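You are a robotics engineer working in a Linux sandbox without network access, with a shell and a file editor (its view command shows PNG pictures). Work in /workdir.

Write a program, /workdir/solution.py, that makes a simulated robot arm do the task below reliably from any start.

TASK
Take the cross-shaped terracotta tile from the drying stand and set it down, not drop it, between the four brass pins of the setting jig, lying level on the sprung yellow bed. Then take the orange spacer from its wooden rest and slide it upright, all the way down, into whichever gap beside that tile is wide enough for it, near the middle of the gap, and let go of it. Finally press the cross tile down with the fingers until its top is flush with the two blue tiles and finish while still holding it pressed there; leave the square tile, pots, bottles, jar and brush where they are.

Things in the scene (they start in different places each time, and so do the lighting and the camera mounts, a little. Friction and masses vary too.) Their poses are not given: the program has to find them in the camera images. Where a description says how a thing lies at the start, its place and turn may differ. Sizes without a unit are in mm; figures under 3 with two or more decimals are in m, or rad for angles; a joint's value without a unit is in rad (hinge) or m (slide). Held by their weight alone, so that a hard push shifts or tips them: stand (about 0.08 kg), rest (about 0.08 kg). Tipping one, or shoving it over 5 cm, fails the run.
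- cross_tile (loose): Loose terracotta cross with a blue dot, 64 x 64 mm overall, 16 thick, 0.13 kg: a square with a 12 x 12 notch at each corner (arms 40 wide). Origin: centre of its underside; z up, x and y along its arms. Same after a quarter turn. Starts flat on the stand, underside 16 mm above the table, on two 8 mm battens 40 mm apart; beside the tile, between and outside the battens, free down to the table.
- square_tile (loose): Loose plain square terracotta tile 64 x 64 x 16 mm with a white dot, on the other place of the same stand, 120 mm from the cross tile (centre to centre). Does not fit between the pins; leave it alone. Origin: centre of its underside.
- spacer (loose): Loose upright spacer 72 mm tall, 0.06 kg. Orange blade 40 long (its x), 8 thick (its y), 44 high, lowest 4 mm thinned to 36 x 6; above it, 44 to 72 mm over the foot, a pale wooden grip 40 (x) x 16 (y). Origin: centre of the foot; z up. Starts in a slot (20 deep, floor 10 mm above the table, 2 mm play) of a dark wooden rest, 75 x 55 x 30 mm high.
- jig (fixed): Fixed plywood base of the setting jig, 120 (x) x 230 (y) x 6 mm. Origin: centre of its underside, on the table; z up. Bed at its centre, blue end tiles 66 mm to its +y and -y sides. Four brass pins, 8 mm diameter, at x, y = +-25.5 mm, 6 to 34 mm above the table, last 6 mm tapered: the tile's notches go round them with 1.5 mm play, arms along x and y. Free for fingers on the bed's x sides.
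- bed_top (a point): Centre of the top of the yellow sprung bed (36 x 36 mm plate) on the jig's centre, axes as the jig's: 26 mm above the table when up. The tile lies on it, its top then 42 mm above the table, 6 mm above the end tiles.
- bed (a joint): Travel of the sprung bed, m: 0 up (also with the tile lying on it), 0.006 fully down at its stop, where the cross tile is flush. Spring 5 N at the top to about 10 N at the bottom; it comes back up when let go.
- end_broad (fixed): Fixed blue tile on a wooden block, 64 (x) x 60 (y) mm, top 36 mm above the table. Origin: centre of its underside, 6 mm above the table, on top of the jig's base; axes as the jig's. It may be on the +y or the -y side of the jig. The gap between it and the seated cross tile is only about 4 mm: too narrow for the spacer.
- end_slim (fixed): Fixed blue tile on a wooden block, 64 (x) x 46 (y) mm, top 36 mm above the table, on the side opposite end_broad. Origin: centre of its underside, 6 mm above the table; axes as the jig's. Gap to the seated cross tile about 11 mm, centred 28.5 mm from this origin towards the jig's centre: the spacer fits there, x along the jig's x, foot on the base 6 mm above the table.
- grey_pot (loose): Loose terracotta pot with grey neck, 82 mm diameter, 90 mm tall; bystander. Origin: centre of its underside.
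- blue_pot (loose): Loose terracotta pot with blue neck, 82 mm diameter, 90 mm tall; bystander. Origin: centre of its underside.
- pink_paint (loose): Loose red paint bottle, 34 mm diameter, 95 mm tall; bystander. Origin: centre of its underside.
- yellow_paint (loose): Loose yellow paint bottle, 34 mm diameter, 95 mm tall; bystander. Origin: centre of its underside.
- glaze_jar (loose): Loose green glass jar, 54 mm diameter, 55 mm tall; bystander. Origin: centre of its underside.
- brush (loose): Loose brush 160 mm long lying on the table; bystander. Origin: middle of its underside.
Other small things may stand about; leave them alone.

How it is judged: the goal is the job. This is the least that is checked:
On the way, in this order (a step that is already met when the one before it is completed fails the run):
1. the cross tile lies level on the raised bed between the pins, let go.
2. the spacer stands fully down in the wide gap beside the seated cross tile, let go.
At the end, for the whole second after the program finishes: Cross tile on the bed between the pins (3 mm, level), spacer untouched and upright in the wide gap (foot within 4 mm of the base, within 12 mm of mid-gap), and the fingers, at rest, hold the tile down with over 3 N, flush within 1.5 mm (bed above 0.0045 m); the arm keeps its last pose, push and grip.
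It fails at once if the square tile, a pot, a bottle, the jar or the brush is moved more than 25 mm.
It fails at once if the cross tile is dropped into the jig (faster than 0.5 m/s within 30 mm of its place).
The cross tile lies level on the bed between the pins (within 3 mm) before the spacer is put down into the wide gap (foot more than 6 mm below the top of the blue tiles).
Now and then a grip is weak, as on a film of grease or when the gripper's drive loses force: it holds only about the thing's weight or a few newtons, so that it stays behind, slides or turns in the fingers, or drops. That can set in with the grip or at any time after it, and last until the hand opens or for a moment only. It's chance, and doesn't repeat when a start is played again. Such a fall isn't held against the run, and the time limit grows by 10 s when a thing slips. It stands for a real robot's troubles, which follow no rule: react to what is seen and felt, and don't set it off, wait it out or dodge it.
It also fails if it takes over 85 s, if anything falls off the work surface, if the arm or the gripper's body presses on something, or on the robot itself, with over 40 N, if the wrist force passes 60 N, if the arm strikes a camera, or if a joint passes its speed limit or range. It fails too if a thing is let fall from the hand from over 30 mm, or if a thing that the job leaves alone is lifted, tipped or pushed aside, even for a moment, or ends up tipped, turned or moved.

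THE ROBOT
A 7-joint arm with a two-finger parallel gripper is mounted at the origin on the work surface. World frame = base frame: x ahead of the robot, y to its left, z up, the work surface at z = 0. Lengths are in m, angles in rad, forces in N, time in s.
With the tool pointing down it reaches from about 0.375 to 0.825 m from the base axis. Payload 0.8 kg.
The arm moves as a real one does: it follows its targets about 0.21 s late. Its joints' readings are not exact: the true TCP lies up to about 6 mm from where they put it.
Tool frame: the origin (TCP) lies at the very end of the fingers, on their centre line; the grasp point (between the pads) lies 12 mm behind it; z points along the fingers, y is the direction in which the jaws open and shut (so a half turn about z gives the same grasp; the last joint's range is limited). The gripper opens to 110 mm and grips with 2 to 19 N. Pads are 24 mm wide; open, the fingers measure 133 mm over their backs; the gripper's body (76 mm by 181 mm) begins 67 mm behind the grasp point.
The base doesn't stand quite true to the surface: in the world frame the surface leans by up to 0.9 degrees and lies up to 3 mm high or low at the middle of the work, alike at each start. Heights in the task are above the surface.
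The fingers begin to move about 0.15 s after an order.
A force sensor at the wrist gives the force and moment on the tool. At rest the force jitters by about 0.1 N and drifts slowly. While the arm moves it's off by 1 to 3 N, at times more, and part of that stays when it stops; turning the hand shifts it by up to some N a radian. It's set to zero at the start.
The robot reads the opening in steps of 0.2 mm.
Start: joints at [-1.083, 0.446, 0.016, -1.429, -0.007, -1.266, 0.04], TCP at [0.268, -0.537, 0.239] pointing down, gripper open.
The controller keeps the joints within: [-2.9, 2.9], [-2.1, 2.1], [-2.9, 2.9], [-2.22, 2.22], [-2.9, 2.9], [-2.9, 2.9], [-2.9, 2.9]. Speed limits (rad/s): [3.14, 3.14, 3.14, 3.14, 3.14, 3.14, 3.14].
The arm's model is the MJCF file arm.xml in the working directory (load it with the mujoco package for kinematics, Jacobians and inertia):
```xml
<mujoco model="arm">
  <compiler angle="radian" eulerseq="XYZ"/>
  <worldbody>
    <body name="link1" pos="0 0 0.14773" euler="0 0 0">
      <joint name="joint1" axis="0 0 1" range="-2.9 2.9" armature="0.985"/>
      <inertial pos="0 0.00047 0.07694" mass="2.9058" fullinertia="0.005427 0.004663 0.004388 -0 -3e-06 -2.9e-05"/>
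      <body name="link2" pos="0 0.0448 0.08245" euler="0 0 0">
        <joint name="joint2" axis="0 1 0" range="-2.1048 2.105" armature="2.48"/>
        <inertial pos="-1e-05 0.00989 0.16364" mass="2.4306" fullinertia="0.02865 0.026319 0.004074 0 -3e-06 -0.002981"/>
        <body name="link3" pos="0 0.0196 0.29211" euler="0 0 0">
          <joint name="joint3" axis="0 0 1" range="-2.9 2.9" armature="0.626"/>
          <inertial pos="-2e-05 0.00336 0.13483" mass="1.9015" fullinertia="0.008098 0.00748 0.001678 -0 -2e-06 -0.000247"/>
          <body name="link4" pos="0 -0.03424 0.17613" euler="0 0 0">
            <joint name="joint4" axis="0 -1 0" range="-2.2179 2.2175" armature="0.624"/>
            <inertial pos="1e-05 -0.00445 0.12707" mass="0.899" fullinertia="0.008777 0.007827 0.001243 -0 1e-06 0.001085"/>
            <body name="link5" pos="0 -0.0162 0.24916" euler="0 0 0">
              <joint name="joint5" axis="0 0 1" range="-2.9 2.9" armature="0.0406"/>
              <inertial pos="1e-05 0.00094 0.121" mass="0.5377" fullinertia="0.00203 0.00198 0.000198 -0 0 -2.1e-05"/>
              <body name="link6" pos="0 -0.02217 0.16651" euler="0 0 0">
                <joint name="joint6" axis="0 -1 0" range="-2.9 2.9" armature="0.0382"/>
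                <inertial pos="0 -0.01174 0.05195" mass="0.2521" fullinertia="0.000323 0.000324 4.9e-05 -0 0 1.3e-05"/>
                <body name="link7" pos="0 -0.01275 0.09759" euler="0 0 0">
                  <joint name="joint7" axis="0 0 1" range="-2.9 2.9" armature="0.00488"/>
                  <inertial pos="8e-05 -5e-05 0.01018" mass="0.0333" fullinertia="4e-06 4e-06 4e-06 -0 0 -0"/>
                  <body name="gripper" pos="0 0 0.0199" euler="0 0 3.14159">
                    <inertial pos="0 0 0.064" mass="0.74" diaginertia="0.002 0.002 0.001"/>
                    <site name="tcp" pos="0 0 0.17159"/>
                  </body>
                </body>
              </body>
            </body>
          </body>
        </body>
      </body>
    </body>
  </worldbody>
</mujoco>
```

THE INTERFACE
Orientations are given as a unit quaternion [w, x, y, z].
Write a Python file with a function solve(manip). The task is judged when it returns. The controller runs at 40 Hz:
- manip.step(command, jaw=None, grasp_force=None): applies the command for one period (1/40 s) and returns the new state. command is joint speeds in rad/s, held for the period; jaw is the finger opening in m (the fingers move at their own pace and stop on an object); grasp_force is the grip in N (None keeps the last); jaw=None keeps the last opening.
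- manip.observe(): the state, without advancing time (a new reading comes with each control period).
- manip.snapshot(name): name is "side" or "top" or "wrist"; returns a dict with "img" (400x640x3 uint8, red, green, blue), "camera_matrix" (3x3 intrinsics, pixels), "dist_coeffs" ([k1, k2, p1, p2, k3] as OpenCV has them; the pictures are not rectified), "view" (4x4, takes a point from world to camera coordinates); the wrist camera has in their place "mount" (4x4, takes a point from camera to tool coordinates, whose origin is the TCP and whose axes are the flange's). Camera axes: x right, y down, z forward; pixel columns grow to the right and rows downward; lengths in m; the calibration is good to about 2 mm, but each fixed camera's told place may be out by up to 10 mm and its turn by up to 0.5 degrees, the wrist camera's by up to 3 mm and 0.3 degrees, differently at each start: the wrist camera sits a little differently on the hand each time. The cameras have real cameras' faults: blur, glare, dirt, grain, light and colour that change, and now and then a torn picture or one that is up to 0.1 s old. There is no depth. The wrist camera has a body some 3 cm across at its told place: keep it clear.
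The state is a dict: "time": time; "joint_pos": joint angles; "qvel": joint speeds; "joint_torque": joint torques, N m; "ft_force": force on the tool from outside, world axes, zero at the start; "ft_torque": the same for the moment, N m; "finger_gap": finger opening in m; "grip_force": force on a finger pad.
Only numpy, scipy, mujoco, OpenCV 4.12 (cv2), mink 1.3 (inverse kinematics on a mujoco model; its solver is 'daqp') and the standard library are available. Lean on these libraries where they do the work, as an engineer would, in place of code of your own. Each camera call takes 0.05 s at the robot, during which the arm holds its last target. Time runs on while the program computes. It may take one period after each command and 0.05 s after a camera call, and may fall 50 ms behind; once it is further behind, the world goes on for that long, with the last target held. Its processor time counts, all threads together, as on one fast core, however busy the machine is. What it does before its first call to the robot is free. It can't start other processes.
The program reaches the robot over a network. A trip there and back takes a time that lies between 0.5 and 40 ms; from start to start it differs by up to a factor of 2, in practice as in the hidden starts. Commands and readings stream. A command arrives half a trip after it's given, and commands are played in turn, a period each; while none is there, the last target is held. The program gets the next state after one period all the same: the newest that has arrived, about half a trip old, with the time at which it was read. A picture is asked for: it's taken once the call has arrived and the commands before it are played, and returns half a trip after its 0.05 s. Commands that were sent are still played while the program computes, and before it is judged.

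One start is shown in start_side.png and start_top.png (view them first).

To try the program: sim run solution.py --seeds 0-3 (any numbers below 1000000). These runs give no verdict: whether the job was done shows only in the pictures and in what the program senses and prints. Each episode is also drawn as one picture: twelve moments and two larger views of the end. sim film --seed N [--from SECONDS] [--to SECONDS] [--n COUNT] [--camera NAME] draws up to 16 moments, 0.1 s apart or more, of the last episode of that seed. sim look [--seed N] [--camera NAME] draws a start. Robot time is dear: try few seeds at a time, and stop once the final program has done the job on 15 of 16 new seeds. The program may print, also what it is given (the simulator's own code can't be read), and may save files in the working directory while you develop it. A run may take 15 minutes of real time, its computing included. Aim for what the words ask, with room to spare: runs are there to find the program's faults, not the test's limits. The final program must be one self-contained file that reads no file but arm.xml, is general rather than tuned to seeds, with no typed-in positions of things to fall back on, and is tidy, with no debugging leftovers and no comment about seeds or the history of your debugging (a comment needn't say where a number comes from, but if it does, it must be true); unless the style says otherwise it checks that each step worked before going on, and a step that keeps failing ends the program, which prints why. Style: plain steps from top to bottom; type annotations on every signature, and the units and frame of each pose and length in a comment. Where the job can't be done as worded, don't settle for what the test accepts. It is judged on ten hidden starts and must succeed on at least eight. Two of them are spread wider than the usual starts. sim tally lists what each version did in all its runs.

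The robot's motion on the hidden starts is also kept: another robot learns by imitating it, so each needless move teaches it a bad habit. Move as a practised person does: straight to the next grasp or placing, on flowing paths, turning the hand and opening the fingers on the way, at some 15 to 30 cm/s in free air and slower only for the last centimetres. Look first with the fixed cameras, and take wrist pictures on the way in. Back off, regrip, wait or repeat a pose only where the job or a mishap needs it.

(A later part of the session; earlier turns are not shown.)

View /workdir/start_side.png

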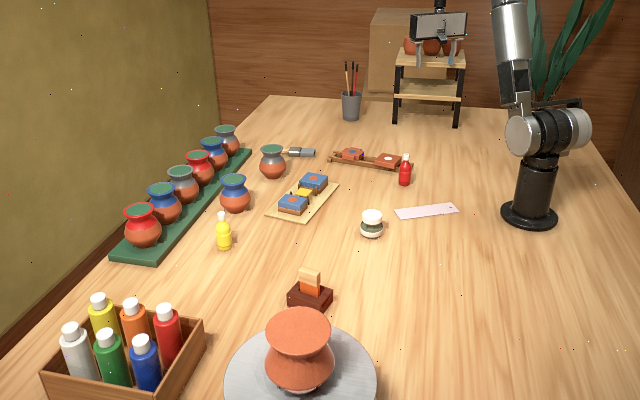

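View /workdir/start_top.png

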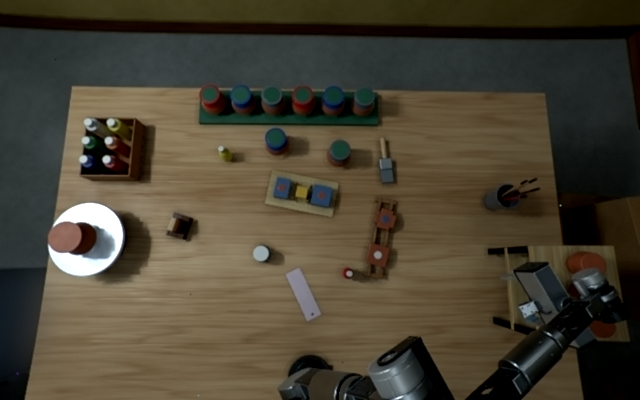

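```bash
cd /workdir && cat go.sh summ.sh && cat part_vision.py
```

```bash
cd /workdir && head -c 29000 part_task.py
```

```bash
cd /workdir && tail -c +29001 part_task.py; cat devwrap.py; cat inj.py; sim tally | tail -30
```

```text
#!/bin/bash
cd /workdir; cat part_vision.py part_task.py > solution.py; cat solution.py devwrap.py $2 > dev.py
sim run dev.py --seeds $1 > last.txt; cat last.txt >> all.txt; grep -v 'data/r_' last.txt
python - <<'P'
import re,os
for s,f in re.findall(r'seed (\d+):.*?(/workdir/data/r_\d+.pkl)',open('last.txt').read(),re.S): os.rename(f,f'data/run{s}.pkl')
P
#!/bin/bash
./go.sh "$@" > /dev/null; grep -v -e 'data/r_' -e drawn last.txt | awk '/ pic[0-9]+ /{ if ($NF<0.65) print; next } /peaks/{printf "   peak %s\n",$(NF-2); next} /printed:/{next} {print}' | tr -s ' ' | tr '\n' '|' | sed 's/|seed/\nseed/g; s/ of it while the program computed//g'; echo
"""Seat the cross tile in the jig, slide the spacer into the wide gap, press the tile flush.

Lengths are in m, angles in rad, forces in N and times in s. A pose is a 4x4 matrix that takes a
point from a thing's own frame to the world frame, unless its comment names another frame.
"""
from collections import deque
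from dataclasses import dataclass
from itertools import product
from typing import Any, Callable, Sequence

import cv2
import mink
import mujoco
import numpy as np
from scipy.spatial.transform import Rotation

Array = np.ndarray
Numbers = Sequence[float] | Array


class Mishap(Exception):
    """A try at a step that went wrong; the text says why."""


class GiveUp(Exception):
    """A step that cannot be done; the text says why."""


# ---------------------------------------------------------------------------- geometry

def pose_at(x: float = 0.0, y: float = 0.0, z: float = 0.0, yaw: float = 0.0) -> Array:
    """A level pose: place in m, turn about z in rad."""
    c, s = np.cos(yaw), np.sin(yaw)
    return np.array([[c, -s, 0, x], [s, c, 0, y], [0, 0, 1, z], [0, 0, 0, 1]])


def motion(twist: Numbers) -> Array:
    """The rigid motion made of a shift (first three, m) and a rotation vector (last three, rad)."""
    pose = pose_at(*twist[:3])
    pose[:3, :3] = cv2.Rodrigues(np.asarray(twist[3:], float))[0]
    return pose


def transform(pose: Array, points: Array) -> Array:
    """Points (..., 3), m, taken from the pose's own frame to its parent frame."""
    return points @ pose[:3, :3].T + pose[:3, 3]


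def relative(frame: Array, pose: Array) -> Array:
    """The pose as seen from the given frame."""
    return np.linalg.inv(frame) @ pose


def yaw_of(pose: Array) -> float:
    """Heading of the pose's x axis, rad."""
    return float(np.arctan2(pose[1, 0], pose[0, 0]))


def tilt_of(pose: Array) -> float:
    """Angle between the pose's z axis and its parent's, rad."""
    return float(np.arccos(np.clip(pose[2, 2], -1, 1)))


def levelled(pose: Array) -> Array:
    """The pose with its tilt taken out."""
    return pose_at(*pose[:3, 3], yaw_of(pose))


def wrap(angle: float, period: float = 2 * np.pi) -> float:
    """The angle, rad, brought within half a period of zero."""
    return (angle + period / 2) % period - period / 2


def box(xs: Numbers, ys: Numbers, zs: Numbers) -> Array:
    """The eight corners of a box with the given limits, m."""
    return np.array(list(product(xs, ys, zs)))


# ---------------------------------------------------------------------------- what things look like

# Colour filters on red, green, blue. Pictures are scaled so that the bare table is (1, 1, 1);
# each filter then rises by about 1 from outside to inside an edge of its kind.
BLUE = np.array([-1.0, 0.0, 1.0])
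NOT_WHITE = np.array([-1.2, -1.0, 0.6])
WHITE = np.array([0.2, 0.4, 0.3])
TERRACOTTA = np.array([2.6, -2.6, 0.0])
YELLOW = np.array([0.4, 0.8, -1.0])
ORANGE = np.array([1.8, -1.1, -0.2])
GREEN = np.array([-1.6, 1.6, 0.0])
DARK = np.array([-0.3, -0.3, -0.3])
PALE = np.array([0.5, 0.5, 0.0])

# An outline is an array of such edge samples, in the thing's own frame (m). The normal points out
# of the face; wall is the height of the like-coloured side below the edge.
EDGE = np.dtype([("point", float, 3), ("normal", float, 3), ("filter", float, 3), ("wall", float)])


def edge(start: Numbers, end: Numbers, normal: Numbers, colour: Array, wall: float = 0.0) -> Array:
    """Samples about every 3 mm along a straight edge, clear of its ends (thing's frame, m)."""
    start, end = np.asarray(start, float), np.asarray(end, float)
    count = max(1, round(np.linalg.norm(end - start) / 0.003) - 1)
    shares = np.linspace(0, 1, count + 2)[1:-1]
    return np.array([(start + s * (end - start), normal, colour, wall) for s in shares], EDGE)


def polygon(corners: Array, z: float, colour: Array, wall: float) -> Array:
    """Outline of a level face at height z with anticlockwise corners (thing's frame, m)."""
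    sides = []
    for a, b in zip(corners, np.roll(corners, -1, axis=0)):
        dx, dy = (b - a) / np.linalg.norm(b - a)
        sides.append(edge([*a, z], [*b, z], [dy, -dx, 0], colour, wall))
    return np.concatenate(sides)


def rectangle(centre: Numbers, size: Numbers, colour: Array, wall: float) -> Array:
    """Outline of a level rectangle: centre (x, y, z) and size (x, y) in the thing's frame, m."""
    corners = np.array([[-1, -1], [1, -1], [1, 1], [-1, 1]]) * np.asarray(size) / 2
    return polygon(corners + centre[:2], centre[2], colour, wall)


def disc(centre: Numbers, radius: float, colour: Array, count: int = 48) -> Array:
    """Outline of a level disc: centre (x, y, z) and radius in the thing's frame, m."""
    turns = np.linspace(0, 2 * np.pi, count, endpoint=False)
    normals = np.c_[np.cos(turns), np.sin(turns), np.zeros(count)]
    return np.array([(centre + radius * n, n, colour, 0.0) for n in normals], EDGE)


# Sizes of the things, m. The jig's y axis is taken to point to the slim end tile.
TILE_WIDTH, TILE_THICKNESS, STAND_HEIGHT = 0.064, 0.016, 0.016
BED_HEIGHT, BED_TRAVEL, BASE_HEIGHT, END_HEIGHT = 0.026, 0.006, 0.006, 0.036
SLIM_EDGE = 0.043                       # y of the slim tile's inner edge, jig frame
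SPACER_WIDTH, SPACER_HEIGHT, BLADE_HEIGHT, GRIP_THICKNESS = 0.040, 0.072, 0.044, 0.016
SLOT_FLOOR = 0.010                      # of the rest, over the table

CROSS_ARM = np.array([[0.032, -0.020], [0.032, 0.020], [0.020, 0.020]])
CROSS = np.vstack([CROSS_ARM @ pose_at(yaw=k * np.pi / 2)[:2, :2].T for k in range(4)])
TILE = np.concatenate([polygon(CROSS, TILE_THICKNESS, TERRACOTTA, TILE_THICKNESS),
                       disc([0, 0, TILE_THICKNESS], 0.0119, BLUE, 36),
                       disc([0, 0, TILE_THICKNESS], 0.0119, NOT_WHITE, 36)])
END_DOTS = np.concatenate([disc([0, y, END_HEIGHT], 0.0126, -BLUE) for y in (-0.066, 0.066)])
JIG = np.concatenate([rectangle([0, 0.066, END_HEIGHT], [0.064, 0.046], BLUE, 0.008),
                      rectangle([0, -0.066, END_HEIGHT], [0.064, 0.060], BLUE, 0.008), END_DOTS])
# The part of the jig that looks the same from either end.
EVEN_JIG = JIG[(JIG["wall"] == 0) | (np.abs(np.abs(JIG["point"][:, 1]) - 0.066) < 0.022)]
EMPTY_JIG = np.concatenate([JIG, rectangle([0, 0, BED_HEIGHT], [0.036, 0.036], YELLOW, 0.0)])
GRIP_TOP = rectangle([0, 0, SPACER_HEIGHT], [SPACER_WIDTH, GRIP_THICKNESS], PALE, 0.028)
# The spacer in its rest, in the spacer's frame.
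RESTING_SPACER = np.concatenate([rectangle([0, 0, 0.020], [0.075, 0.055], DARK, 0.030),
                                 GRIP_TOP, GRIP_TOP])
# The spacer on its broad side: origin at the foot, x towards the grip, z out of the upper side.
BLADE_SIDE = rectangle([BLADE_HEIGHT / 2, 0, 0.004], [BLADE_HEIGHT, SPACER_WIDTH], ORANGE, 0.0)
LYING_SPACER = np.concatenate([BLADE_SIDE, rectangle([0.058, 0, 0.008], [0.028, SPACER_WIDTH], PALE, 0.0)])
SQUARE_TILE = disc([0, 0, TILE_THICKNESS], 0.012, WHITE)
BOTTLE = disc([0, 0, 0.095], 0.009, WHITE)
POT = disc([0, 0, 0.090], 0.027, GREEN)


# ---------------------------------------------------------------------------- seeing


class Picture:
    """A colour-balanced camera picture, with the camera's pose and a mask of what is hidden."""

    def __init__(self, shot: dict[str, Any], view: Array) -> None:
        """view takes a point from the world to the camera frame."""
        self.view, self.matrix = view, shot["camera_matrix"]
        self.distortion = np.asarray(shot["dist_coeffs"], float)
        self.eye = np.linalg.inv(view)[:3, 3]       # world frame, m
        table = np.median(shot["img"][100:300:5, 130:510:5].reshape(-1, 3), axis=0)
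        self.colour = cv2.transform(np.float32(shot["img"]), np.diag(1 / np.maximum(table, 5)))
        # With the camera's tone curve partly undone, a blurred edge stays where it truly is.
        self.light = cv2.GaussianBlur(cv2.pow(self.colour, 1.4), (5, 5), 0.7)
        self.colour = cv2.GaussianBlur(self.colour, (5, 5), 0.7)
        self.open = np.ones(self.colour.shape[:2], np.uint8)

    def project(self, points: Array) -> Array:
        """Pixels (..., 2) at which world points (..., 3), m, appear."""
        local = transform(self.view, points)
        rays = local[..., :2] / np.maximum(local[..., 2:], 1e-3)
        k1, k2, _, _, k3 = self.distortion
        r2 = rays[..., :1] ** 2 + rays[..., 1:] ** 2
        rays = rays * (1 + r2 * (k1 + r2 * (k2 + r2 * k3)))
        return rays * np.diag(self.matrix)[:2] + self.matrix[:2, 2]

    def hide(self, pose: Array, corners: Array) -> None:
        """Mask the pixels covered by a convex solid with these corners (its own frame, m)."""
        pixels = np.clip(self.project(transform(pose, corners)), -5000, 5000)
        cv2.fillConvexPoly(self.open, cv2.convexHull(np.int32(np.round(pixels))), 0)

    def sample(self, image: Array, pixels: Array) -> tuple[Array, Array]:
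        """Colours at a 2-D array of pixels, and whether each of them is in plain view."""
        pixels = np.float32(pixels)
        return (cv2.remap(image, pixels, None, cv2.INTER_LINEAR, borderMode=cv2.BORDER_REPLICATE),
                cv2.remap(self.open, pixels, None, cv2.INTER_NEAREST) > 0)


@dataclass
class Sighting:
    pose: Array
    score: float        # share of the visible outline that the picture bears out, 0 to 1


def slopes(picture: Picture, grid: Array, colour: Numbers) -> Array:
    """Direction (x, y) and strength (0 to 1) of a colour's fall-off over a level world grid, m."""
    colours, seen = picture.sample(picture.colour, picture.project(grid))
    level = colours @ np.float32(colour)
    gx, gy = (cv2.Sobel(level, cv2.CV_32F, *d, scale=-0.25) for d in ((1, 0), (0, 1)))
    size = cv2.magnitude(gx, gy) + 1e-6
    return np.array([gx / size, gy / size, seen * size / (size + 0.1)])


def search(picture: Picture, outline: Array, around: Array, reach: Numbers, turn: float,
           cell: float, count: int = 1) -> list[Sighting]:
    """The level poses whose outlines match the picture best, the best first.

    Tries a grid of step cell (m) within reach (world x, y, m) and turn (rad) of the pose around.
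    """
    outline = outline[::2]
    radius = np.linalg.norm(outline["point"][:, :2], axis=1).max()
    margin = int(radius / cell) + 2
    nx, ny = (int(r / cell) for r in reach)
    xs = around[0, 3] + cell * np.arange(-nx - margin, nx + margin + 1)
    ys = around[1, 3] + cell * np.arange(-ny - margin, ny + margin + 1)
    grid = np.stack([*np.meshgrid(xs, ys), np.zeros((len(ys), len(xs)))], axis=-1)

    # For each face: how strongly an edge of each of 16 directions shows in each cell. Where the
    # side below an edge faces the camera, the colour ends at the foot of that side.
    faces, face_of = np.unique(np.c_[outline["point"][:, 2], outline["wall"], outline["filter"]],
                               axis=0, return_inverse=True)
    to_eye = np.float32(picture.eye - grid)
    strength = []
    for height, wall, *colour in faces:
        top = slopes(picture, grid + [0, 0, around[2, 3] + height], colour)
        foot = slopes(picture, grid + [0, 0, around[2, 3] + height - wall], colour) if wall else top
        strength.append([])
        for angle in np.arange(16) * np.pi / 8:
            c, s = float(np.cos(angle)), float(np.sin(angle))
            faces_eye = to_eye[..., 0] * c + to_eye[..., 1] * s > 0
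            gx, gy, size = np.where(faces_eye, foot, top)
            agreement = gx * c + gy * s
            strength[-1].append(np.int16(100 * size * agreement * agreement * agreement))

    steps = int(np.ceil(turn * radius / (2 * cell))) if turn else 0
    yaws = yaw_of(around) + np.linspace(-turn, turn, 2 * steps + 1)
    scores = np.zeros((len(yaws), 2 * ny + 1, 2 * nx + 1), np.int16)
    for score, yaw in zip(scores, yaws):
        cells = np.round(transform(pose_at(yaw=yaw), outline["point"]) / cell).astype(int) + margin
        facing = np.arctan2(outline["normal"][:, 1], outline["normal"][:, 0]) + yaw
        for face, (i, j, _), k in zip(face_of, cells, np.round(facing * 8 / np.pi).astype(int) % 16):
            score += strength[face][k][j:j + 2 * ny + 1, i:i + 2 * nx + 1]

    best, found = scores.max(axis=0), []
    for _ in range(count):
        j, i = np.unravel_index(best.argmax(), best.shape)
        pose = pose_at(xs[i + margin], ys[j + margin], around[2, 3], yaws[scores[:, j, i].argmax()])
        found.append(Sighting(pose, best[j, i] / (100 * len(outline))))
        cv2.circle(best, (int(i), int(j)), int(0.03 / cell), -30000, -1)
    return found


def measure_edges(picture: Picture, outline: Array, pose: Array, span: int) -> tuple[Array, ...]:
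    """Look for each edge sample within span pixels across the place where the pose puts it.

    Returns the usable samples, their pixel normals, and the offsets (pixels) and strengths found.
    """
    points = transform(pose, outline["point"])
    normals = outline["normal"] @ pose[:3, :3].T
    pixels = picture.project(points)
    along = picture.project(points + 0.001 * np.cross(pose[:3, 2], normals)) - pixels
    across = along[:, ::-1] * [1, -1] / (np.linalg.norm(along, axis=1, keepdims=True) + 1e-9)
    across *= np.sign(np.sum(across * (picture.project(points + 0.001 * normals) - pixels), 1))[:, None]

    # Where a thing's side shows, its colour ends at the foot of that side rather than at the edge.
    foot = picture.project(points - outline["wall"][:, None] * pose[:3, 2])
    side = np.sum((foot - pixels) * across, axis=1)

    offsets = np.arange(-span - 2, span + 3)
    colours, seen = picture.sample(picture.light, pixels[:, None] + offsets[None, :, None] * across[:, None])
    profile = np.einsum("nkc,nc->nk", colours, outline["filter"])
    steps = profile[:, :-2] - profile[:, 2:]
    peak = 1 + np.argmax(steps[:, 1:-1] * np.exp(-0.3 * (offsets[2:-2] / span) ** 2), axis=1)
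    before, at, after = (steps[np.arange(len(steps)), peak + k] for k in (-1, 0, 1))
    found = offsets[peak + 1] + np.clip((after - before) / np.maximum(4 * at - 2 * (before + after), 1e-6), -1, 1)
    usable = seen.all(axis=1) & (side < 1.5)
    return outline[usable], across[usable], found[usable], np.clip(at[usable] / 0.15, 0, 1)


def fit(picture: Picture, outline: Array, guess: Array, spread: Numbers) -> Sighting:
    """Adjust a pose until the outline lies on the picture's edges.

    spread is how far the guess may be off along (m) and about (rad) the thing's own axes.
    """
    twist, score = np.zeros(6), 0.0
    for span, tolerance in ((4, 2.0), (3, 1.0), (2, 0.6), (2, 0.6)):       # pixels
        pose = guess @ motion(twist)
        edges, across, misses, strengths = measure_edges(picture, outline, pose, span)
        if len(edges) < len(outline) / 6:
            return Sighting(pose, 0.0)
        moved = [picture.project(transform(guess @ motion(twist + d), edges["point"]))
                 for d in 1e-4 * np.eye(7, 6)]
        jacobian = np.sum((np.array(moved[:6]) - moved[6]) * across, axis=2).T / 1e-4
        prior = np.diag(1 / np.square(spread))
        change = np.zeros(6)
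        for _ in range(4):
            weights = strengths / (1 + ((misses - jacobian @ change) / tolerance) ** 2)
            weighted = jacobian.T * weights
            change = np.linalg.solve(weighted @ jacobian + prior, weighted @ misses - prior @ twist)
        twist += change
        score = float(np.mean(strengths * (np.abs(misses - jacobian @ change) < 1.0)))
    return Sighting(guess @ motion(twist), score)
```

```text


def locate(pictures: list[Picture], outline: Array, height: float, turn: float) -> Sighting:
    """Find a thing anywhere in reach, its origin at the given height (m), by all pictures together.

    The pose is taken from the first picture that shows the thing fairly well.
    """
    candidates = [[seen if other is picture else search(other, outline, seen.pose, (0.03, 0.06), 0.15, 0.004)[0]
                   for other in pictures]
                  for picture in pictures
                  for seen in search(picture, outline, pose_at(0.54, 0, height), (0.32, 0.56), turn, 0.004, 3)]
    views = max(candidates, key=lambda views: sum(seen.score for seen in views))
    score = max(seen.score for seen in views)
    return Sighting(next(seen.pose for seen in views if seen.score >= 0.6 * score), score)


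def inspect(picture: Picture, outline: Array, expected: Array, reach: float, turn: float,
            spread: Numbers, rises: Numbers = (0.0, 0.007, -0.007)) -> Sighting:
    """Find a thing within reach (m) and turn (rad) of the expected pose, and fit it closely.

    The search is repeated at each rise (m) over the expected height until the fit is convincing.
    """
    found = []
    for rise in rises:
        rough = search(picture, outline, pose_at(z=rise) @ expected, (reach, reach), turn, 0.002)[0]
        found.append(fit(picture, outline, rough.pose, spread))
        if found[-1].score > 0.85:
            break
    return max(found, key=lambda seen: seen.score)


# ---------------------------------------------------------------------------- moving

PERIOD = 0.025
SPEED, TURN_RATE = 0.27, 1.5            # in free air, m/s and rad/s
SERVO_LAG = 0.09                        # time constant of the joints' response, s
FRICTION_LAG = np.array([0.8, 1.5, 0, 2.1, 0, 0.2, 0]) * 1e-3   # how far friction holds each back, rad
GRIP_FORCE = 19.0
X, Y, Z, YAW, PITCH = range(5)

# A stance is the hand's (x, y, z, yaw, pitch): the TCP in the world frame (m), the heading of the
# tool's x axis, and the lean about the jaws' axis (rad). At zero pitch the fingers point down.


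def hand_pose(stance: Numbers) -> Array:
    """The tool's pose at a stance."""
    pose = pose_at(*stance[:3])
    pose[:3, :3] = Rotation.from_euler("xyz", [np.pi, stance[PITCH], stance[YAW]]).as_matrix()
    return pose


@dataclass
class Stroke:
    """A smooth change of stance. Strokes that overlap in time add up to one flowing path."""
    change: Array       # m and rad
    start: float        # s on the arm's clock
    duration: float     # s

    def share(self, now: float) -> float:
        """How much of the change is done, 0 to 1: the speed ramps up, holds and ramps down."""
        ramp = min(0.45, self.duration / 2)
        cruise = self.duration - ramp

        def travelled(t: float) -> float:
            u = min(max(t / ramp, 0.0), 1.0)
            return ramp * (u ** 3 - u ** 4 / 2) + max(t - ramp, 0.0)

        return (travelled(now - self.start) - travelled(now - self.start - cruise)) / cruise


def duration_of(change: Array, speed: float = SPEED) -> float:
    """Time, s, for a change of stance at no more than the given speed (m/s)."""
    cruise = max(np.linalg.norm(change[:3]) / speed, np.abs(change[3:]).max() / TURN_RATE)
    return cruise + float(np.clip(cruise, 0.3, 0.45))


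class Arm:
    """The arm, its gripper and the cameras."""

    def __init__(self, manip: Any) -> None:
        self.manip = manip
        model = mujoco.MjModel.from_xml_path("arm.xml")
        self.planned, self.measured = mink.Configuration(model), mink.Configuration(model)
        self.reach = mink.FrameTask("tcp", "site", position_cost=1.0, orientation_cost=0.3)
        self.elbow = mink.PostureTask(model, cost=[0, 0, 0.002, 0, 0, 0, 0])
        self.limits = [mink.ConfigurationLimit(model),
                       mink.VelocityLimit(model, {f"joint{i}": 2.5 for i in range(1, 8)})]
        self.state = manip.observe()
        self.planned.update(self.state["joint_pos"])
        self.elbow.set_target(self.state["joint_pos"])
        start = self.pose()
        self.goal = np.array([*start[:3, 3], yaw_of(start), 0.0])   # stance once all strokes end
        self.strokes: list[Stroke] = []
        self.clock = 0.0
        self.lead = np.zeros(7)                                     # of targets over the plan, rad
        self.trail = deque([start[:3, 3]] * 3, maxlen=3)            # latest TCP places, world frame
        self.jaw = self.state["finger_gap"]                         # ordered opening, m
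        self.camera_shift = np.zeros(3)                             # of the wrist camera, tool frame, m

    # ---- senses

    def pose(self) -> Array:
        """The tool's pose by the joint readings."""
        self.measured.update(self.state["joint_pos"])
        return self.measured.get_transform_frame_to_world("tcp", "site").as_matrix()

    def gap(self) -> float:
        """The finger opening, m."""
        return self.state["finger_gap"]

    def force(self) -> Array:
        """The force on the tool, N, world axes."""
        return self.state["ft_force"]

    def fixed_picture(self, name: str) -> Picture:
        shot = self.manip.snapshot(name)
        return Picture(shot, shot["view"])

    def wrist_picture(self) -> Picture:
        """A picture from the wrist camera, with the gripper masked."""
        shot = self.manip.snapshot("wrist")
        self.state = self.manip.observe()
        tool = self.pose()
        picture = Picture(shot, np.linalg.inv(tool @ pose_at(*self.camera_shift) @ shot["mount"]))
        picture.hide(tool, box([-0.04, 0.041], [-0.09, 0.09], [-0.118, -0.119]))
        for side in (-1, 1):
            pad = side * (self.gap() / 2 - 0.001)
            tip = box([-0.012, 0.012], [pad, pad + side * 0.009], [0.001])
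            root = box([-0.015, 0.015], [pad, pad + side * 0.017], [-0.03, -0.09])
            picture.hide(tool, np.vstack([tip, root]))
            picture.hide(tool, box([-0.016, 0.016], [pad, pad + side * 0.06], [-0.08, -0.11]))
        return picture

    # ---- motion

    def stance_at(self, now: float) -> Array:
        """The planned stance at a time on the arm's clock."""
        return self.goal - sum((1 - s.share(now)) * s.change for s in self.strokes)

    def tick(self) -> None:
        """Follow the plan for one period."""
        self.clock += PERIOD
        self.strokes = [s for s in self.strokes if s.start + s.duration > self.clock - 0.2]
        self.reach.set_target(mink.SE3.from_matrix(hand_pose(self.stance_at(self.clock))))
        speeds = mink.solve_ik(self.planned, [self.reach, self.elbow], PERIOD, "daqp",
                               damping=1e-6, limits=self.limits)
        self.planned.integrate_inplace(speeds, PERIOD)
        lead = SERVO_LAG * speeds + FRICTION_LAG * np.tanh(speeds / 0.005)
        command = speeds + (lead - self.lead) / PERIOD
        self.lead = lead
        self.state = self.manip.step(command, jaw=self.jaw, grasp_force=GRIP_FORCE)
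        self.trail.append(self.pose()[:3, 3])

    def plan(self, axes: list[int], stance: Numbers, delay: float = 0.0, speed: float = SPEED,
             duration: float = 0.0) -> float:
        """Add a stroke that takes the given axes to the stance; returns when it ends, s from now."""
        change = np.zeros(5)
        change[axes] = (np.asarray(stance) - self.goal)[axes]
        duration = duration or duration_of(change, speed)
        self.strokes.append(Stroke(change, self.clock + delay, duration))
        self.goal = self.goal + change
        return delay + duration

    def plan_height(self, z: float, delay: float = 0.0, speed: float = SPEED) -> float:
        """Add a stroke straight up or down to a TCP height (m); returns when it ends, s from now."""
        return self.plan([Z], np.full(5, z), delay, speed)

    def run(self, stop: Callable[[], bool] = lambda: False, seconds: float = np.inf) -> bool:
        """Play the planned strokes, for so many seconds at most; False if stop cut them short."""
        end = min(self.clock + seconds, max((s.start + s.duration for s in self.strokes), default=0))
        while self.clock < end:
            self.tick()
            if stop():
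                return False
        return True

    def wait(self, done: Callable[[], bool], seconds: float) -> bool:
        """Carry on until done, for so many seconds at most; returns whether it came about."""
        for _ in range(round(seconds / PERIOD)):
            self.tick()
            if done():
                return True
        return False

    def settle(self) -> None:
        """Let the hand catch up with the plan, to under 1 cm/s."""
        self.wait(lambda: np.linalg.norm(self.trail[-1] - self.trail[0]) < 0.02 * PERIOD, 0.6)

    def brake(self) -> None:
        """Drop the plan and slow smoothly to a stop."""
        stance = self.stance_at(self.clock)
        coast = (stance - self.stance_at(self.clock - PERIOD)) / PERIOD * 0.25
        self.strokes, self.goal = [Stroke(coast, self.clock - 0.25, 0.5)], stance + coast / 2
        self.run()

    def halt(self) -> None:
        """Drop the plan and stay at the present height, as on meeting something."""
        self.strokes, self.goal = [], self.stance_at(self.clock)
        self.plan([Z], np.full(5, self.trail[-1][Z]), duration=4 * PERIOD)

    def plan_travel(self, stance: Array, clear: float) -> float:
        """Plan an arch to the stance that crosses at TCP height clear (m); returns when it ends."""
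        level = [X, Y, YAW, PITCH]
        if np.linalg.norm((stance - self.goal)[level] * [1, 1, 0.1, 0.1]) < 0.025:
            clear = max(self.goal[Z], stance[Z])        # nothing can stand in so short a way
        if self.goal[Z] < clear:
            crossed = self.plan(level, stance, delay=0.55 * self.plan_height(clear))
        else:
            crossed = self.plan(level, stance)
            self.plan([Z], np.full(5, clear), delay=0.3 * crossed, duration=0.7 * crossed)
        drop = duration_of(np.array([0, 0, clear - stance[Z], 0, 0]))
        return self.plan_height(stance[Z], delay=crossed - max(0.45 * drop, 0.3))

    def headings(self, wanted: float, period: float, place: Array) -> list[float]:
        """Headings equal to wanted up to period (rad) that the wrist allows at a world place (m).

        The least turn from the present heading comes first.
        """
        bearing = np.arctan2(place[Y], place[X])
        turns = [wrap(wanted + k * period - bearing) for k in range(round(2 * np.pi / period))]
        return sorted((bearing + t for t in turns if abs(t) < 2.6), key=lambda a: abs(a - self.goal[YAW]))

    # ---- hand

    def grip(self, width: float) -> bool:
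        """Close the fingers; True if they close on a thing of the given width (m)."""
        self.jaw = 0.0
        gaps = deque([np.inf] * 3, maxlen=3)

        def closed() -> bool:
            gaps.append(self.gap())
            return self.gap() < width + 0.003 and gaps[0] - gaps[-1] < 0.0005

        self.wait(closed, 1.2)
        return self.holds(width)

    def holds(self, width: float) -> bool:
        """Whether the closed fingers still have a thing of the given width (m) between them."""
        return abs(self.gap() - width) < 0.003

    def release(self, opening: float) -> None:
        """Open the fingers to the given opening (m), returning once they are well on their way."""
        self.jaw, start = opening, self.gap()
        self.wait(lambda: self.gap() > min(start + 0.008, opening - 0.001), 1.0)

    def touch(self, limit: float) -> Callable[[], bool]:
        """A test for being pushed up by limit (N) more than now."""
        free = self.force()[Z]
        return lambda: self.force()[Z] - free > limit


# ---------------------------------------------------------------------------- the job

ATTEMPTS = 5
CLEAR_HEIGHT = 0.115        # whatever travels at this height passes over the pots and bottles, m
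TILE_HOLD, SPACER_HOLD = 0.005, 0.050       # the TCP's height over a held thing's origin, m
WIDE_OPENING, NARROW_OPENING = 0.084, 0.038
TILE_TOP = BED_HEIGHT + TILE_THICKNESS      # of the seated tile, over the table, m
GAP_HOVER = 0.060           # height of the spacer's foot over the gap's floor for the last look, m
GOOD_FIT = 0.5
OVERRUN = 0.009             # how far beyond the expected contact the hand feels for it, m
SLANT = 0.72                # the hand's pitch for taking a fallen spacer, rad

# Takes a point from the spacer's own frame to the frame of LYING_SPACER.
LAID_DOWN = np.array([[0.0, 0, 1, 0], [1, 0, 0, 0], [0, 1, 0, 0], [0, 0, 0, 1]])

# How far a thing may be from its expected pose, along (m) and about (rad) its own axes.
STANDING = [0.01, 0.01, 0.005, 0.01, 0.01, 0.2]
FALLEN = [0.01, 0.01, 0.01, 0.1, 0.1, 0.2]
IN_FINGERS = [0.004, 0.004, 0.003, 0.004, 0.05, 0.01]
LET_GO = [0.003, 0.003, 0.004, 0.05, 0.05, 0.05]
HANGING = [0.003, 0.002, 0.004, 0.004, 0.03, 0.004]
ON_BED = [0.003, 0.003, 0.0002, 0.003, 0.003, 0.05]

TILE_SOLID = box([-0.033, 0.033], [-0.033, 0.033], [0, TILE_THICKNESS])
# Fingertips, underside of the gripper's body, and wrist camera (tool frame, m).
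HAND_POINTS = np.vstack([box([-0.012, 0.012], [-0.052, -0.042, 0.042, 0.052], [0]),
                         box([-0.038, 0, 0.038], np.linspace(-0.09, 0.09, 7), [-0.079, -0.12]),
                         box([0.087], [-0.02, 0.01], [-0.137, -0.167])])
SPACER_SOLID = box([-0.022, 0.022], [-0.010, 0.010], [0, SPACER_HEIGHT])


@dataclass
class Scene:
    """What is known of the things."""
    tile: Array                     # poses as last seen, world frame
    spacer: Array
    jig: Array
    obstacles: Array                # upright cylinders: rows of world x, y, radius, height, m
    held: Array | None = None       # pose of the thing in the fingers, tool frame
    lost: bool = False              # the thing being handled has to be looked for afresh
    nudge: float = 0.0              # felt correction of the gap's middle, along the jig's y, m


def survey(arm: Arm) -> Scene:
    """Find the things with the two fixed cameras."""
    top, side = pictures = [arm.fixed_picture("top"), arm.fixed_picture("side")]
    jig = locate(pictures, EMPTY_JIG, 0.0, np.pi / 2)
    for picture in pictures:
        picture.hide(jig.pose, box([-0.05, 0.05], [-0.1, 0.1], [0, END_HEIGHT]))
    tile = locate(pictures, TILE, STAND_HEIGHT, np.pi / 4)

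    # The line to the square tile gives the stand's heading, and so roughly the cross tile's.
    offsets = [(s.pose[:2, 3] - tile.pose[:2, 3], s.score)
               for s in search(top, SQUARE_TILE, tile.pose, (0.14, 0.14), 0.0, 0.004, 3)]
    dx, dy = max(offsets, key=lambda o: o[1] - abs(np.linalg.norm(o[0]) - 0.12) / 0.03)[0]
    stand = pose_at(*tile.pose[:3, 3], np.arctan2(dy, dx))

    top.hide(stand, box([-0.03, 0.15], [-0.025, 0.025], [TILE_THICKNESS]))
    obstacles = [[*seen.pose[:2, 3], radius, height]
                 for outline, radius, height in ((BOTTLE, 0.017, 0.095), (POT, 0.041, 0.090))
                 for seen in search(top, outline, pose_at(0.5), (0.28, 0.56), 0.0, 0.004, 3)
                 if seen.score > 0.45]
    obstacles.append([*(stand @ pose_at(0.12))[:2, 3], 0.04, 0.032])

    for picture in pictures:
        picture.hide(stand, box([-0.06, 0.18], [-0.04, 0.04], [-STAND_HEIGHT, TILE_THICKNESS]))
    spacer = locate(pictures, RESTING_SPACER, SLOT_FLOOR, np.pi / 2)
    for name, seen in (("jig", jig), ("cross tile", tile), ("spacer", spacer)):
        if seen.score < 0.3:
            raise Mishap(f"the fixed cameras do not show the {name}")
    return Scene(stand, spacer.pose, jig.pose, np.array(obstacles))


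def crowding(scene: Scene, stance: Array) -> float:
    """How deep (m, summed) the wide open hand at a stance would reach into things round it."""
    ends = [[*(scene.jig @ pose_at(0, y))[:2, 3], 0.034, END_HEIGHT] for y in (-0.066, 0.066)]
    x, y, radius, height = np.vstack([scene.obstacles, ends]).T[:, :, None]
    hand = transform(hand_pose(stance), HAND_POINTS).T
    depth = (radius + 0.008 - np.hypot(hand[X] - x, hand[Y] - y)) * (hand[Z] < height + 0.01)
    return float(np.maximum(depth.max(axis=1), 0).sum())


def easiest(arm: Arm, scene: Scene, stances: list[Array]) -> Array:
    """Of several stances, the one that leaves the hand most room, and then needs least turn."""
    return min(stances, key=lambda stance: 100 * crowding(scene, stance) + abs(stance[YAW] - arm.goal[YAW]))


def stances_over(arm: Arm, thing: Array, height: float, period: float) -> list[Array]:
    """Stances height (m) over a thing's pose, headed as it is up to period (rad); least turn first."""
    place = thing[:3, 3] + [0, 0, height]
    return [np.array([*place, yaw, 0.0]) for yaw in arm.headings(yaw_of(thing), period, place)]


def stance_to_put(arm: Arm, target: Array, held: Array) -> Array:
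    """The stance that brings a held thing (its pose in the tool frame) to the target pose."""
    _, pitch, yaw = Rotation.from_matrix(target[:3, :3] @ held[:3, :3].T).as_euler("xyz")
    yaw = arm.goal[YAW] + wrap(yaw - arm.goal[YAW])
    place = target[:3, 3] - hand_pose([0, 0, 0, yaw, pitch])[:3, :3] @ held[:3, 3]
    return np.array([*place, yaw, pitch])


def facing(pose: Array, yaw: float, period: float) -> Array:
    """The same pose of a symmetric thing, turned by whole periods to head nearest yaw (rad)."""
    return pose @ pose_at(yaw=round(wrap(yaw - yaw_of(pose)) / period) * period)


def see_jig(picture: Picture, expected: Array) -> Array:
    """The jig's pose, found near the expected one, with its y axis to the slim end tile."""
    jig = inspect(picture, EVEN_JIG, expected, 0.026, 0.13, STANDING)
    broadness = 0.0     # of the +y end tile over the -y one: the blue reaches further out on it
    for end in (1, -1):
        spots = [[[x, end * y, END_HEIGHT] for x in np.linspace(-0.026, 0.026, 9)] for y in (0.084, 0.0925)]
        colours, seen = picture.sample(picture.colour, picture.project(transform(jig.pose, np.array(spots))))
        inner, outer = colours @ BLUE
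        broadness += end * np.sum(seen.all(axis=0) * np.clip(outer - inner / 2, -0.3, 0.3))
    jig = fit(picture, JIG, jig.pose @ pose_at(yaw=np.pi if broadness > 0 else 0.0), STANDING)
    if jig.score < GOOD_FIT:
        raise Mishap("the wrist camera does not show the jig")
    return jig.pose


def is_seated(tile: Sighting, jig: Array) -> bool:
    """Whether the tile lies level on the bed of the jig (its pose), between the pins."""
    on_bed = relative(jig @ pose_at(z=BED_HEIGHT), tile.pose)
    return bool(tile.score > GOOD_FIT and np.abs(on_bed[:2, 3]).max() < 0.004 and on_bed[Z, 3] < 0.005
                and tilt_of(on_bed) < 0.1 and abs(wrap(yaw_of(on_bed), np.pi / 2)) < 0.12)


def look_down_on(arm: Arm, stance: Array) -> Picture:
    """Bring the open hand over a stance, at the clear height, and take a wrist picture."""
    arm.jaw = WIDE_OPENING
    arm.plan_travel(np.array([stance[X], stance[Y], CLEAR_HEIGHT, stance[YAW], 0.0]), CLEAR_HEIGHT)
    arm.run()
    arm.settle()
    return arm.wrist_picture()


def look_round(arm: Arm) -> list[Picture]:
    """Pictures from all three cameras, with the hand raised where it is."""
    return [look_down_on(arm, arm.goal), arm.fixed_picture("top"), arm.fixed_picture("side")]


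def grasp(arm: Arm, scene: Scene, thing: Array, stance: Array, width: float) -> None:
    """Go down round a thing (its pose) of the given width (m), lining up on the way, and grip it."""
    lined_up = arm.plan([X, Y, YAW, PITCH], stance)
    arm.plan_height(stance[Z], delay=max(0.0, lined_up - 0.5), speed=0.18)
    if not arm.run(arm.touch(6.0)):
        arm.halt()
        if arm.pose()[Z, 3] > stance[Z] + 0.008:
            raise Mishap("the fingers met something on the way down")
    if not arm.grip(width):
        arm.release(min(arm.gap() + 0.02, 0.1))
        raise Mishap("the fingers did not close on it properly")
    scene.held, scene.lost = relative(arm.pose(), thing), False


def let_go(arm: Arm, scene: Scene, opening: float) -> None:
    """Open the fingers to the given opening, m."""
    arm.release(opening)
    scene.held = None


def carry(arm: Arm, scene: Scene, stance: Array, clear: float, width: float) -> Picture:
    """Carry the held thing (width, m) to a stance, crossing at TCP height clear (m), and look."""
    def slipped() -> bool:
        return arm.gap() < width - 0.005

    arm.plan_travel(stance, clear)
    if arm.run(slipped):
        arm.settle()
    if slipped():
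        arm.brake()
        scene.held, scene.lost = None, True
        raise Mishap("it slipped out of the fingers")
    return arm.wrist_picture()


def lower(arm: Arm, stance: Array, entry: float, speed: float, force: float) -> float:
    """Line up over a stance and lower the hand until it is pushed up by force (N).

    From entry (m) over the stance it goes at speed (m/s), and the last 4 mm at a creep.
    Returns how far over the stance it stopped, m.
    """
    lined_up = arm.plan([X, Y, YAW, PITCH], stance)
    entered = arm.plan_height(stance[Z] + entry, delay=max(0.0, lined_up - 0.4))
    near = arm.plan_height(stance[Z] + 0.004, delay=entered - 0.25, speed=speed)
    arm.plan_height(stance[Z] - OVERRUN, delay=near - 0.3, speed=0.014)
    knocked, touched = arm.touch(force + 4.0), arm.touch(force)
    if not (arm.run(knocked, seconds=entered) and arm.run(touched)) or arm.wait(touched, 0.2):
        arm.halt()
    return arm.pose()[Z, 3] - stance[Z]


# ---- the cross tile

def tile_grasp(arm: Arm, scene: Scene) -> Array:
    """The stance for gripping the tile by the ends of two of its arms."""
    return easiest(arm, scene, stances_over(arm, scene.tile, TILE_HOLD, np.pi / 2))


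def find_tile(arm: Arm, scene: Scene) -> Sighting:
    """Look at the tile from above; if it was lost, search for it first."""
    if scene.lost:
        scene.tile = locate(look_round(arm), TILE, STAND_HEIGHT, np.pi / 4).pose
    picture = look_down_on(arm, tile_grasp(arm, scene))
    tile = inspect(picture, TILE, scene.tile, 0.03, np.pi / 4, FALLEN if scene.lost else STANDING,
                   rises=(0.0, -0.014, 0.014))
    scene.lost = True       # until it is in the fingers
    if tile.score < GOOD_FIT:
        raise Mishap("the wrist camera does not show the tile")
    scene.tile = tile.pose
    if np.linalg.norm(scene.tile[:2, 3] - scene.jig[:2, 3]) < 0.03:
        scene.jig = see_jig(picture, scene.jig)
    return tile


def see_held_tile(arm: Arm, scene: Scene, picture: Picture) -> Array:
    """The pose of the tile in the fingers, which may have turned about the jaws' axis."""
    pads = arm.pose() @ pose_at(z=-0.005)
    tile = fit(picture, TILE, arm.pose() @ scene.held, IN_FINGERS)
    if tile.score < 0.8:
        tile = max((fit(picture, TILE, pads @ motion([0, 0, slide, 0, turn, 0]) @ pose_at(z=0.005) @ scene.held,
                        IN_FINGERS) for slide in (0.0, 0.006) for turn in np.linspace(-0.6, 0.6, 7)),
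                   key=lambda seen: seen.score)
    if tile.score < GOOD_FIT or tilt_of(tile.pose) > 0.4:
        arm.plan_travel(np.array([*scene.tile[:2, 3], scene.tile[Z, 3] + 0.045, yaw_of(scene.tile), 0.0]),
                        CLEAR_HEIGHT + 0.03)
        arm.run()
        lower(arm, arm.goal - [0, 0, 0.04, 0, 0], 0.035, 0.03, 3.0)
        let_go(arm, scene, WIDE_OPENING)
        scene.lost = True
        raise Mishap("it turned too far in the fingers and was put back")
    return tile.pose if tilt_of(tile.pose) > 0.06 else levelled(tile.pose)


def seat_tile(arm: Arm, scene: Scene) -> None:
    """Step 1: take the cross tile and set it down on the bed, between the pins."""
    if scene.held is None:
        if is_seated(find_tile(arm, scene), scene.jig):
            scene.lost = False
            return
        stance = tile_grasp(arm, scene)
        scene.tile = facing(scene.tile, stance[YAW], np.pi / 2)
        grasp(arm, scene, scene.tile, stance, TILE_WIDTH)

    jaws_along_x = levelled(scene.jig) @ pose_at(yaw=np.pi / 2)
    hover = stances_over(arm, jaws_along_x, END_HEIGHT + 0.02 + TILE_HOLD, np.pi)[0]
    picture = carry(arm, scene, hover, CLEAR_HEIGHT + TILE_HOLD, TILE_WIDTH)
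    tile = see_held_tile(arm, scene, picture)
    held = relative(arm.pose(), tile)
    picture.hide(tile, TILE_SOLID)
    scene.jig = see_jig(picture, scene.jig)

    # Part of the play between the pins is used to leave the wide gap wider.
    seat = facing(levelled(scene.jig @ pose_at(0, -0.0003, BED_HEIGHT)), arm.goal[YAW], np.pi / 2)
    if lower(arm, stance_to_put(arm, seat, held), 0.012, 0.035, 2.5) > 0.004 and arm.holds(TILE_WIDTH):
        raise Mishap("it caught on the pins")
    let_go(arm, scene, WIDE_OPENING)
    scene.lost = not is_seated(fit(arm.wrist_picture(), TILE, seat, LET_GO), scene.jig)
    if scene.lost:
        raise Mishap("it does not lie level between the pins")

    # The jaws centred the tile, so its sideways offset in the picture was the camera's own.
    arm.camera_shift[Y] -= held[Y, 3]


# ---- the spacer

def gap_floor(scene: Scene, tile_shift: float = 0.0) -> Array:
    """The spacer's pose in the wide gap, given how far the tile lies along the jig's y, m."""
    middle = (tile_shift + TILE_WIDTH / 2 + SLIM_EDGE) / 2 + scene.nudge
    return levelled(scene.jig @ pose_at(0, middle, END_HEIGHT)) @ pose_at(z=BASE_HEIGHT - END_HEIGHT)


def take_standing_spacer(arm: Arm, scene: Scene, spacer: Array) -> None:
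    """Grip the spacer, standing at the given pose, across the thickness of its grip."""
    stance = stances_over(arm, spacer, SPACER_HOLD, np.pi)[0]
    arm.jaw = NARROW_OPENING
    grasp(arm, scene, spacer, stance, GRIP_THICKNESS)
    scene.held = motion([scene.held[X, 3], 0, scene.held[Z, 3], np.pi, 0, 0])   # the jaws square it up


def take_spacer_from_rest(arm: Arm, scene: Scene) -> None:
    """Look at the rest from above and take the spacer out of it."""
    picture = look_down_on(arm, stances_over(arm, scene.spacer, 0.0, np.pi)[0])
    spacer = inspect(picture, RESTING_SPACER, scene.spacer, 0.03, 0.35, STANDING, rises=(0.0,))
    if spacer.score < GOOD_FIT:
        spacer = inspect(picture, RESTING_SPACER, scene.spacer, 0.08, np.pi / 2, STANDING)
    if spacer.score < GOOD_FIT or (scene.lost and fit(picture, GRIP_TOP, spacer.pose, ON_BED).score < 0.3):
        raise Mishap("the wrist camera does not show the spacer in its rest")
    scene.spacer = spacer.pose
    take_standing_spacer(arm, scene, spacer.pose)


def take_lying_spacer(arm: Arm, scene: Scene, rough: Array) -> None:
    """Grip a fallen spacer across its width, slanting so that the hand can then swing it upright.

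    rough is the pose of its LYING_SPACER outline.
    """
    def stance_for(lying: Array) -> Array:
        place = transform(lying, np.array([0.052, 0, 0.004]))
        headings = arm.headings(yaw_of(lying), 2 * np.pi, place)
        if not headings:
            raise GiveUp("the spacer fell pointing a way that the wrist cannot turn to")
        return np.array([*place, headings[0], SLANT])

    picture = look_down_on(arm, stance_for(rough))
    lying = inspect(picture, LYING_SPACER, rough, 0.04, 0.4, FALLEN, rises=(-0.008, 0.01, 0.028))
    if lying.score < GOOD_FIT:
        raise Mishap("the wrist camera does not show the fallen spacer")
    stance = stance_for(lying.pose)
    if crowding(scene, stance + [0, 0, 0.012, 0, 0]) > 0.015:
        raise GiveUp("the spacer fell where the hand has no room to take it")
    arm.jaw = SPACER_WIDTH + 0.022
    grasp(arm, scene, lying.pose, stance, SPACER_WIDTH)
    _, pitch, _ = Rotation.from_matrix(lying.pose[:3, :3]).as_euler("xyz")
    squared = pose_at(*lying.pose[:3, 3], yaw_of(lying.pose)) @ motion([0, 0, 0, 0, pitch, 0])
    scene.held = relative(arm.pose(), squared @ LAID_DOWN)
    scene.held[Y, 3] = 0.0


def recover_spacer(arm: Arm, scene: Scene) -> bool:
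    """Take the spacer again after it got away; True if it turns out to stand in the gap already."""
    pictures = look_round(arm)
    lying = locate(pictures, LYING_SPACER, 0.015, np.pi)
    if lying.score > 0.55:
        take_lying_spacer(arm, scene, lying.pose)
    elif np.linalg.norm(arm.goal[:2] - gap_floor(scene)[:2, 3]) < 0.03:
        scene.jig = see_jig(pictures[0], scene.jig)
        take_standing_spacer(arm, scene, gap_floor(scene))
        let_go(arm, scene, NARROW_OPENING)
        return True
    else:
        take_spacer_from_rest(arm, scene)
    return False


def bring_upright_spacer(arm: Arm, scene: Scene) -> tuple[Array, Array]:
    """Carry the spacer over the gap and look; returns its pose in the tool frame and the gap's floor."""
    hover = stances_over(arm, gap_floor(scene), GAP_HOVER + SPACER_HOLD, np.pi)[0]
    picture = carry(arm, scene, hover, CLEAR_HEIGHT + SPACER_HOLD, GRIP_THICKNESS)
    picture.hide(arm.pose() @ scene.held, SPACER_SOLID)
    scene.jig = see_jig(picture, scene.jig)
    tile = fit(picture, TILE, scene.jig @ pose_at(z=BED_HEIGH
```

```text
T), ON_BED)
    if not is_seated(tile, scene.jig):
        raise Mishap("the cross tile is not seen on the bed")
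    return scene.held, gap_floor(scene, relative(scene.jig, tile.pose)[Y, 3])


def bring_slanting_spacer(arm: Arm, scene: Scene) -> tuple[Array, Array]:
    """As bring_upright_spacer, for one taken lying. The hand leans over the broad end tile."""
    hover = max((stance_to_put(arm, gap_floor(scene) @ pose_at(z=GAP_HOVER, yaw=turn), scene.held)
                 for turn in (0, np.pi)), key=lambda stance: np.sin(stance[YAW] - yaw_of(scene.jig)))
    hover[YAW] = wrap(hover[YAW])
    picture = carry(arm, scene, hover, CLEAR_HEIGHT + SPACER_HOLD, SPACER_WIDTH)

    free_end = BLADE_SIDE[BLADE_SIDE["point"][:, X] < 0.02]
    expected = arm.pose() @ scene.held @ LAID_DOWN.T
    blade = max((fit(picture, free_end, expected @ pose_at(z=shift), HANGING) for shift in (0, -0.005, 0.005)),
                key=lambda seen: seen.score)
    spacer = (blade.pose if blade.score > GOOD_FIT else expected) @ LAID_DOWN
    picture.hide(spacer, SPACER_SOLID)

    # The hand hides the end tiles, so the cross tile has to tell where the jig is.
    bed = scene.jig @ pose_at(z=BED_HEIGHT)
    tile = inspect(picture, TILE, bed, 0.014, 0.0, STANDING)
    if tile.score < GOOD_FIT:
        raise Mishap("the cross tile is not seen on the bed")
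    scene.jig = pose_at(*(tile.pose - bed)[:3, 3]) @ scene.jig
    return relative(arm.pose(), spacer), gap_floor(scene)


def insert_spacer(arm: Arm, scene: Scene) -> None:
    """Step 2: take the spacer and stand it in the wide gap."""
    if scene.lost:
        if recover_spacer(arm, scene):
            return
    elif scene.held is None:
        take_spacer_from_rest(arm, scene)

    slanting = abs(arm.goal[PITCH]) > SLANT / 2
    width = SPACER_WIDTH if slanting else GRIP_THICKNESS
    held, floor = (bring_slanting_spacer if slanting else bring_upright_spacer)(arm, scene)

    hard_stop = arm.touch(6.5)
    stance = stance_to_put(arm, facing(floor, yaw_of(arm.pose() @ held), np.pi), held)
    short = lower(arm, stance, 0.044, 0.05, 3.5)
    if short > 0.021 and arm.holds(width):
        # The slim tile stops the blade hard; the cross tile gives way on its spring.
        scene.nudge += -0.0009 if hard_stop() else 0.0009
        raise Mishap("its foot met the edge of the gap")
    scene.lost = not arm.holds(width) or short < 0.002 - OVERRUN
    let_go(arm, scene, width + 0.022)
    if scene.lost:
        raise Mishap("it was not felt to reach the bottom of the gap")


# ---- the press

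def press_tile(arm: Arm, scene: Scene) -> None:
    """Step 3: press the tile down to the bed's stop with closed fingers, and stay there."""
    top = levelled(scene.jig) @ pose_at(0, -0.003, TILE_TOP)        # a little away from the spacer
    over_spacer = top[Z, 3] + BASE_HEIGHT + SPACER_HEIGHT - TILE_TOP
    arrival = arm.plan_travel(stances_over(arm, top, 0.005, np.pi / 2)[0],
                              over_spacer + 0.02 + 0.03 * abs(arm.goal[PITCH]))
    arm.plan_height(top[Z, 3] - BED_TRAVEL - 0.008, delay=arrival - 0.25, speed=0.014)
    free = arm.force()[Z]
    arm.run(lambda: arm.pose()[Z, 3] > over_spacer + 0.002 or arm.jaw == 0.0)
    arm.jaw = 0.0
    arm.run(lambda: arm.force()[Z] - free > 8.0, seconds=max(s.start for s in arm.strokes) + 0.3 - arm.clock)

    arm.run(lambda: arm.force()[Z] - free > 2.5)
    first_touch = arm.pose()[Z, 3]
    at_stop = not arm.run(lambda: arm.force()[Z] - free > 11.5)
    arm.strokes, arm.goal = [], arm.stance_at(arm.clock - 0.05)
    arm.wait(lambda: False, 0.3)
    travel = first_touch - arm.pose()[Z, 3]
    if not at_stop or travel < BED_TRAVEL - 0.002 or arm.force()[Z] - free < 8.0:
        raise Mishap(f"the tile went down {1000 * travel:.1f} mm under {arm.force()[Z] - free:.0f} N")


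def persist(name: str, step: Callable[..., Any], *arguments: Any) -> Any:
    """Do a step, trying again after each mishap."""
    for _ in range(ATTEMPTS):
        try:
            return step(*arguments)
        except Mishap as mishap:
            print(f"{name}: {mishap}")
    raise GiveUp(f"{name} failed {ATTEMPTS} times")


def solve(manip: Any) -> None:
    """Do the job."""
    cv2.setNumThreads(1)
    arm = Arm(manip)
    try:
        scene = persist("Finding the things", survey, arm)
        persist("Seating the cross tile", seat_tile, arm, scene)
        persist("Inserting the spacer", insert_spacer, arm, scene)
        persist("Pressing the cross tile", press_tile, arm, scene)
    except GiveUp as reason:
        print(f"Stopped: {reason}")
    else:
        print("Done: the tile is held flush and the spacer stands in the wide gap.")

# ---- dev recording
import pickle as _pk, time as _t
np.set_printoptions(precision=1, suppress=True, linewidth=200)
_solve, _fit, _tick, _Pic = solve, fit, Arm.tick, Picture.__init__
_log, _fits, _pics = [], [], []
def _init(self, shot, view):
    _Pic(self, shot, view); self.idx = len(_pics); _pics.append((shot, view, _log[-1][0]['time'] if _log else 0, _log[-1][1] if _log else None))
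Picture.__init__ = _init
def fit(picture, outline, guess, spread):
    r = _fit(picture, outline, guess, spread)
    name = next((k for k, v in globals().items() if v is outline and k.isupper()), '?')
    _fits.append((picture.idx, name, r.pose, r.score, guess, outline, np.packbits(picture.open)))
    print(f"  t={_pics[picture.idx][2]:.1f} pic{picture.idx} {name} {r.pose[:3,3]*1e3} yaw {np.degrees(yaw_of(r.pose)):.1f} tilt {np.degrees(tilt_of(r.pose)):.1f} score {r.score:.2f}")
    return r
def _tk(self):
    _tick(self); _log.append((self.state, self.pose(), self.stance_at(self.clock), self.jaw, np.zeros(2), self.stance_at(self.clock-0.125)))
Arm.tick = _tk
_lower = lower
def lower(arm, *a):
    r = _lower(arm, *a); print(f"  short {r*1e3:.1f}", arm.force()); return r
_seated = is_seated
def is_seated(t, j):
    r = _seated(t, j); print("  on bed", relative(j, t.pose)[:3,3]*1e3, r); return r
def solve(manip):
    try: _solve(manip)
    finally:
        print('  end', _log[-1][0]['ft_force'], 'min grip in carry', min([l[0]['grip_force'] for a,l in zip(_log,_log[3:]) if l[3]==0 and a[0]['grip_force']>17 and l[0]['finger_gap']>.01]+[99]))
        name = f'/workdir/data/r_{_t.time_ns()}.pkl'; print(name); _pk.dump((_log, _fits, _pics), open(name, 'wb'))

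# ---- fault injection: let the fingers go slack for a moment
import os, json
_cfg = json.load(open('/workdir/inj.json'))
_tick2 = Arm.tick; _st = {'t0': None, 'done': False}
def _tk2(self):
    w = _cfg['width']
    if _st['t0'] is None and self.jaw == 0 and self.state['grip_force'] > 17 and abs(self.gap() - w) < .003: _st['t0'] = self.clock
    jaw = self.jaw
    if _st['t0'] is not None and 0 <= self.clock - _st['t0'] - _cfg['after'] < 0.3 and jaw == 0: self.jaw = w + 0.002
    _tick2(self); self.jaw = jaw
Arm.tick = _tk2
version 1, probe0.py: 2 runs, on seeds 0-1; peak wrist force 0 N, highest fall 0 mm, largest shift of a thing to be left alone 0 mm
version 2, probe0.py: 24 runs, on seeds 0-23; peak wrist force 0 N, highest fall 0 mm, largest shift of a thing to be left alone 0 mm
version 3, probe1.py: 2 runs, on seeds 5,10; peak wrist force 1 N, highest fall 0 mm, largest shift of a thing to be left alone 0 mm
version 4, dev.py: 1 runs, on seeds 10; peak wrist force 26 N, highest fall 0 mm, largest shift of a thing to be left alone 1 mm
version 5, dev.py: 4 runs, on seeds 0-3; peak wrist force 21 N, highest fall 0 mm, largest shift of a thing to be left alone 10 mm
version 6, dev.py: 10 runs, on seeds 4-13; peak wrist force 31 N, highest fall 0 mm, largest shift of a thing to be left alone 11 mm
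version 7, dev.py: 11 runs, on seeds 9,14-23; peak wrist force 20 N, highest fall 2 mm, largest shift of a thing to be left alone 6 mm
version 8, dev.py: 5 runs, on seeds 30-34; peak wrist force 16 N, highest fall 91 mm, largest shift of a thing to be left alone 1 mm
version 9, dev.py: 4 runs, on seeds 30-33; peak wrist force 17 N, highest fall 72 mm, largest shift of a thing to be left alone 0 mm
version 10, dev.py: 4 runs, on seeds 30,33-35; peak wrist force 25 N, highest fall 89 mm, largest shift of a thing to be left alone 0 mm
version 11, dev.py: 5 runs, on seeds 33-34,36-38; peak wrist force 34 N, highest fall 95 mm, largest shift of a thing to be left alone 0 mm
version 12, dev.py: 4 runs, on seeds 40-43; peak wrist force 17 N, highest fall 0 mm, largest shift of a thing to be left alone 1 mm
The program as it stands hasn't run.
```

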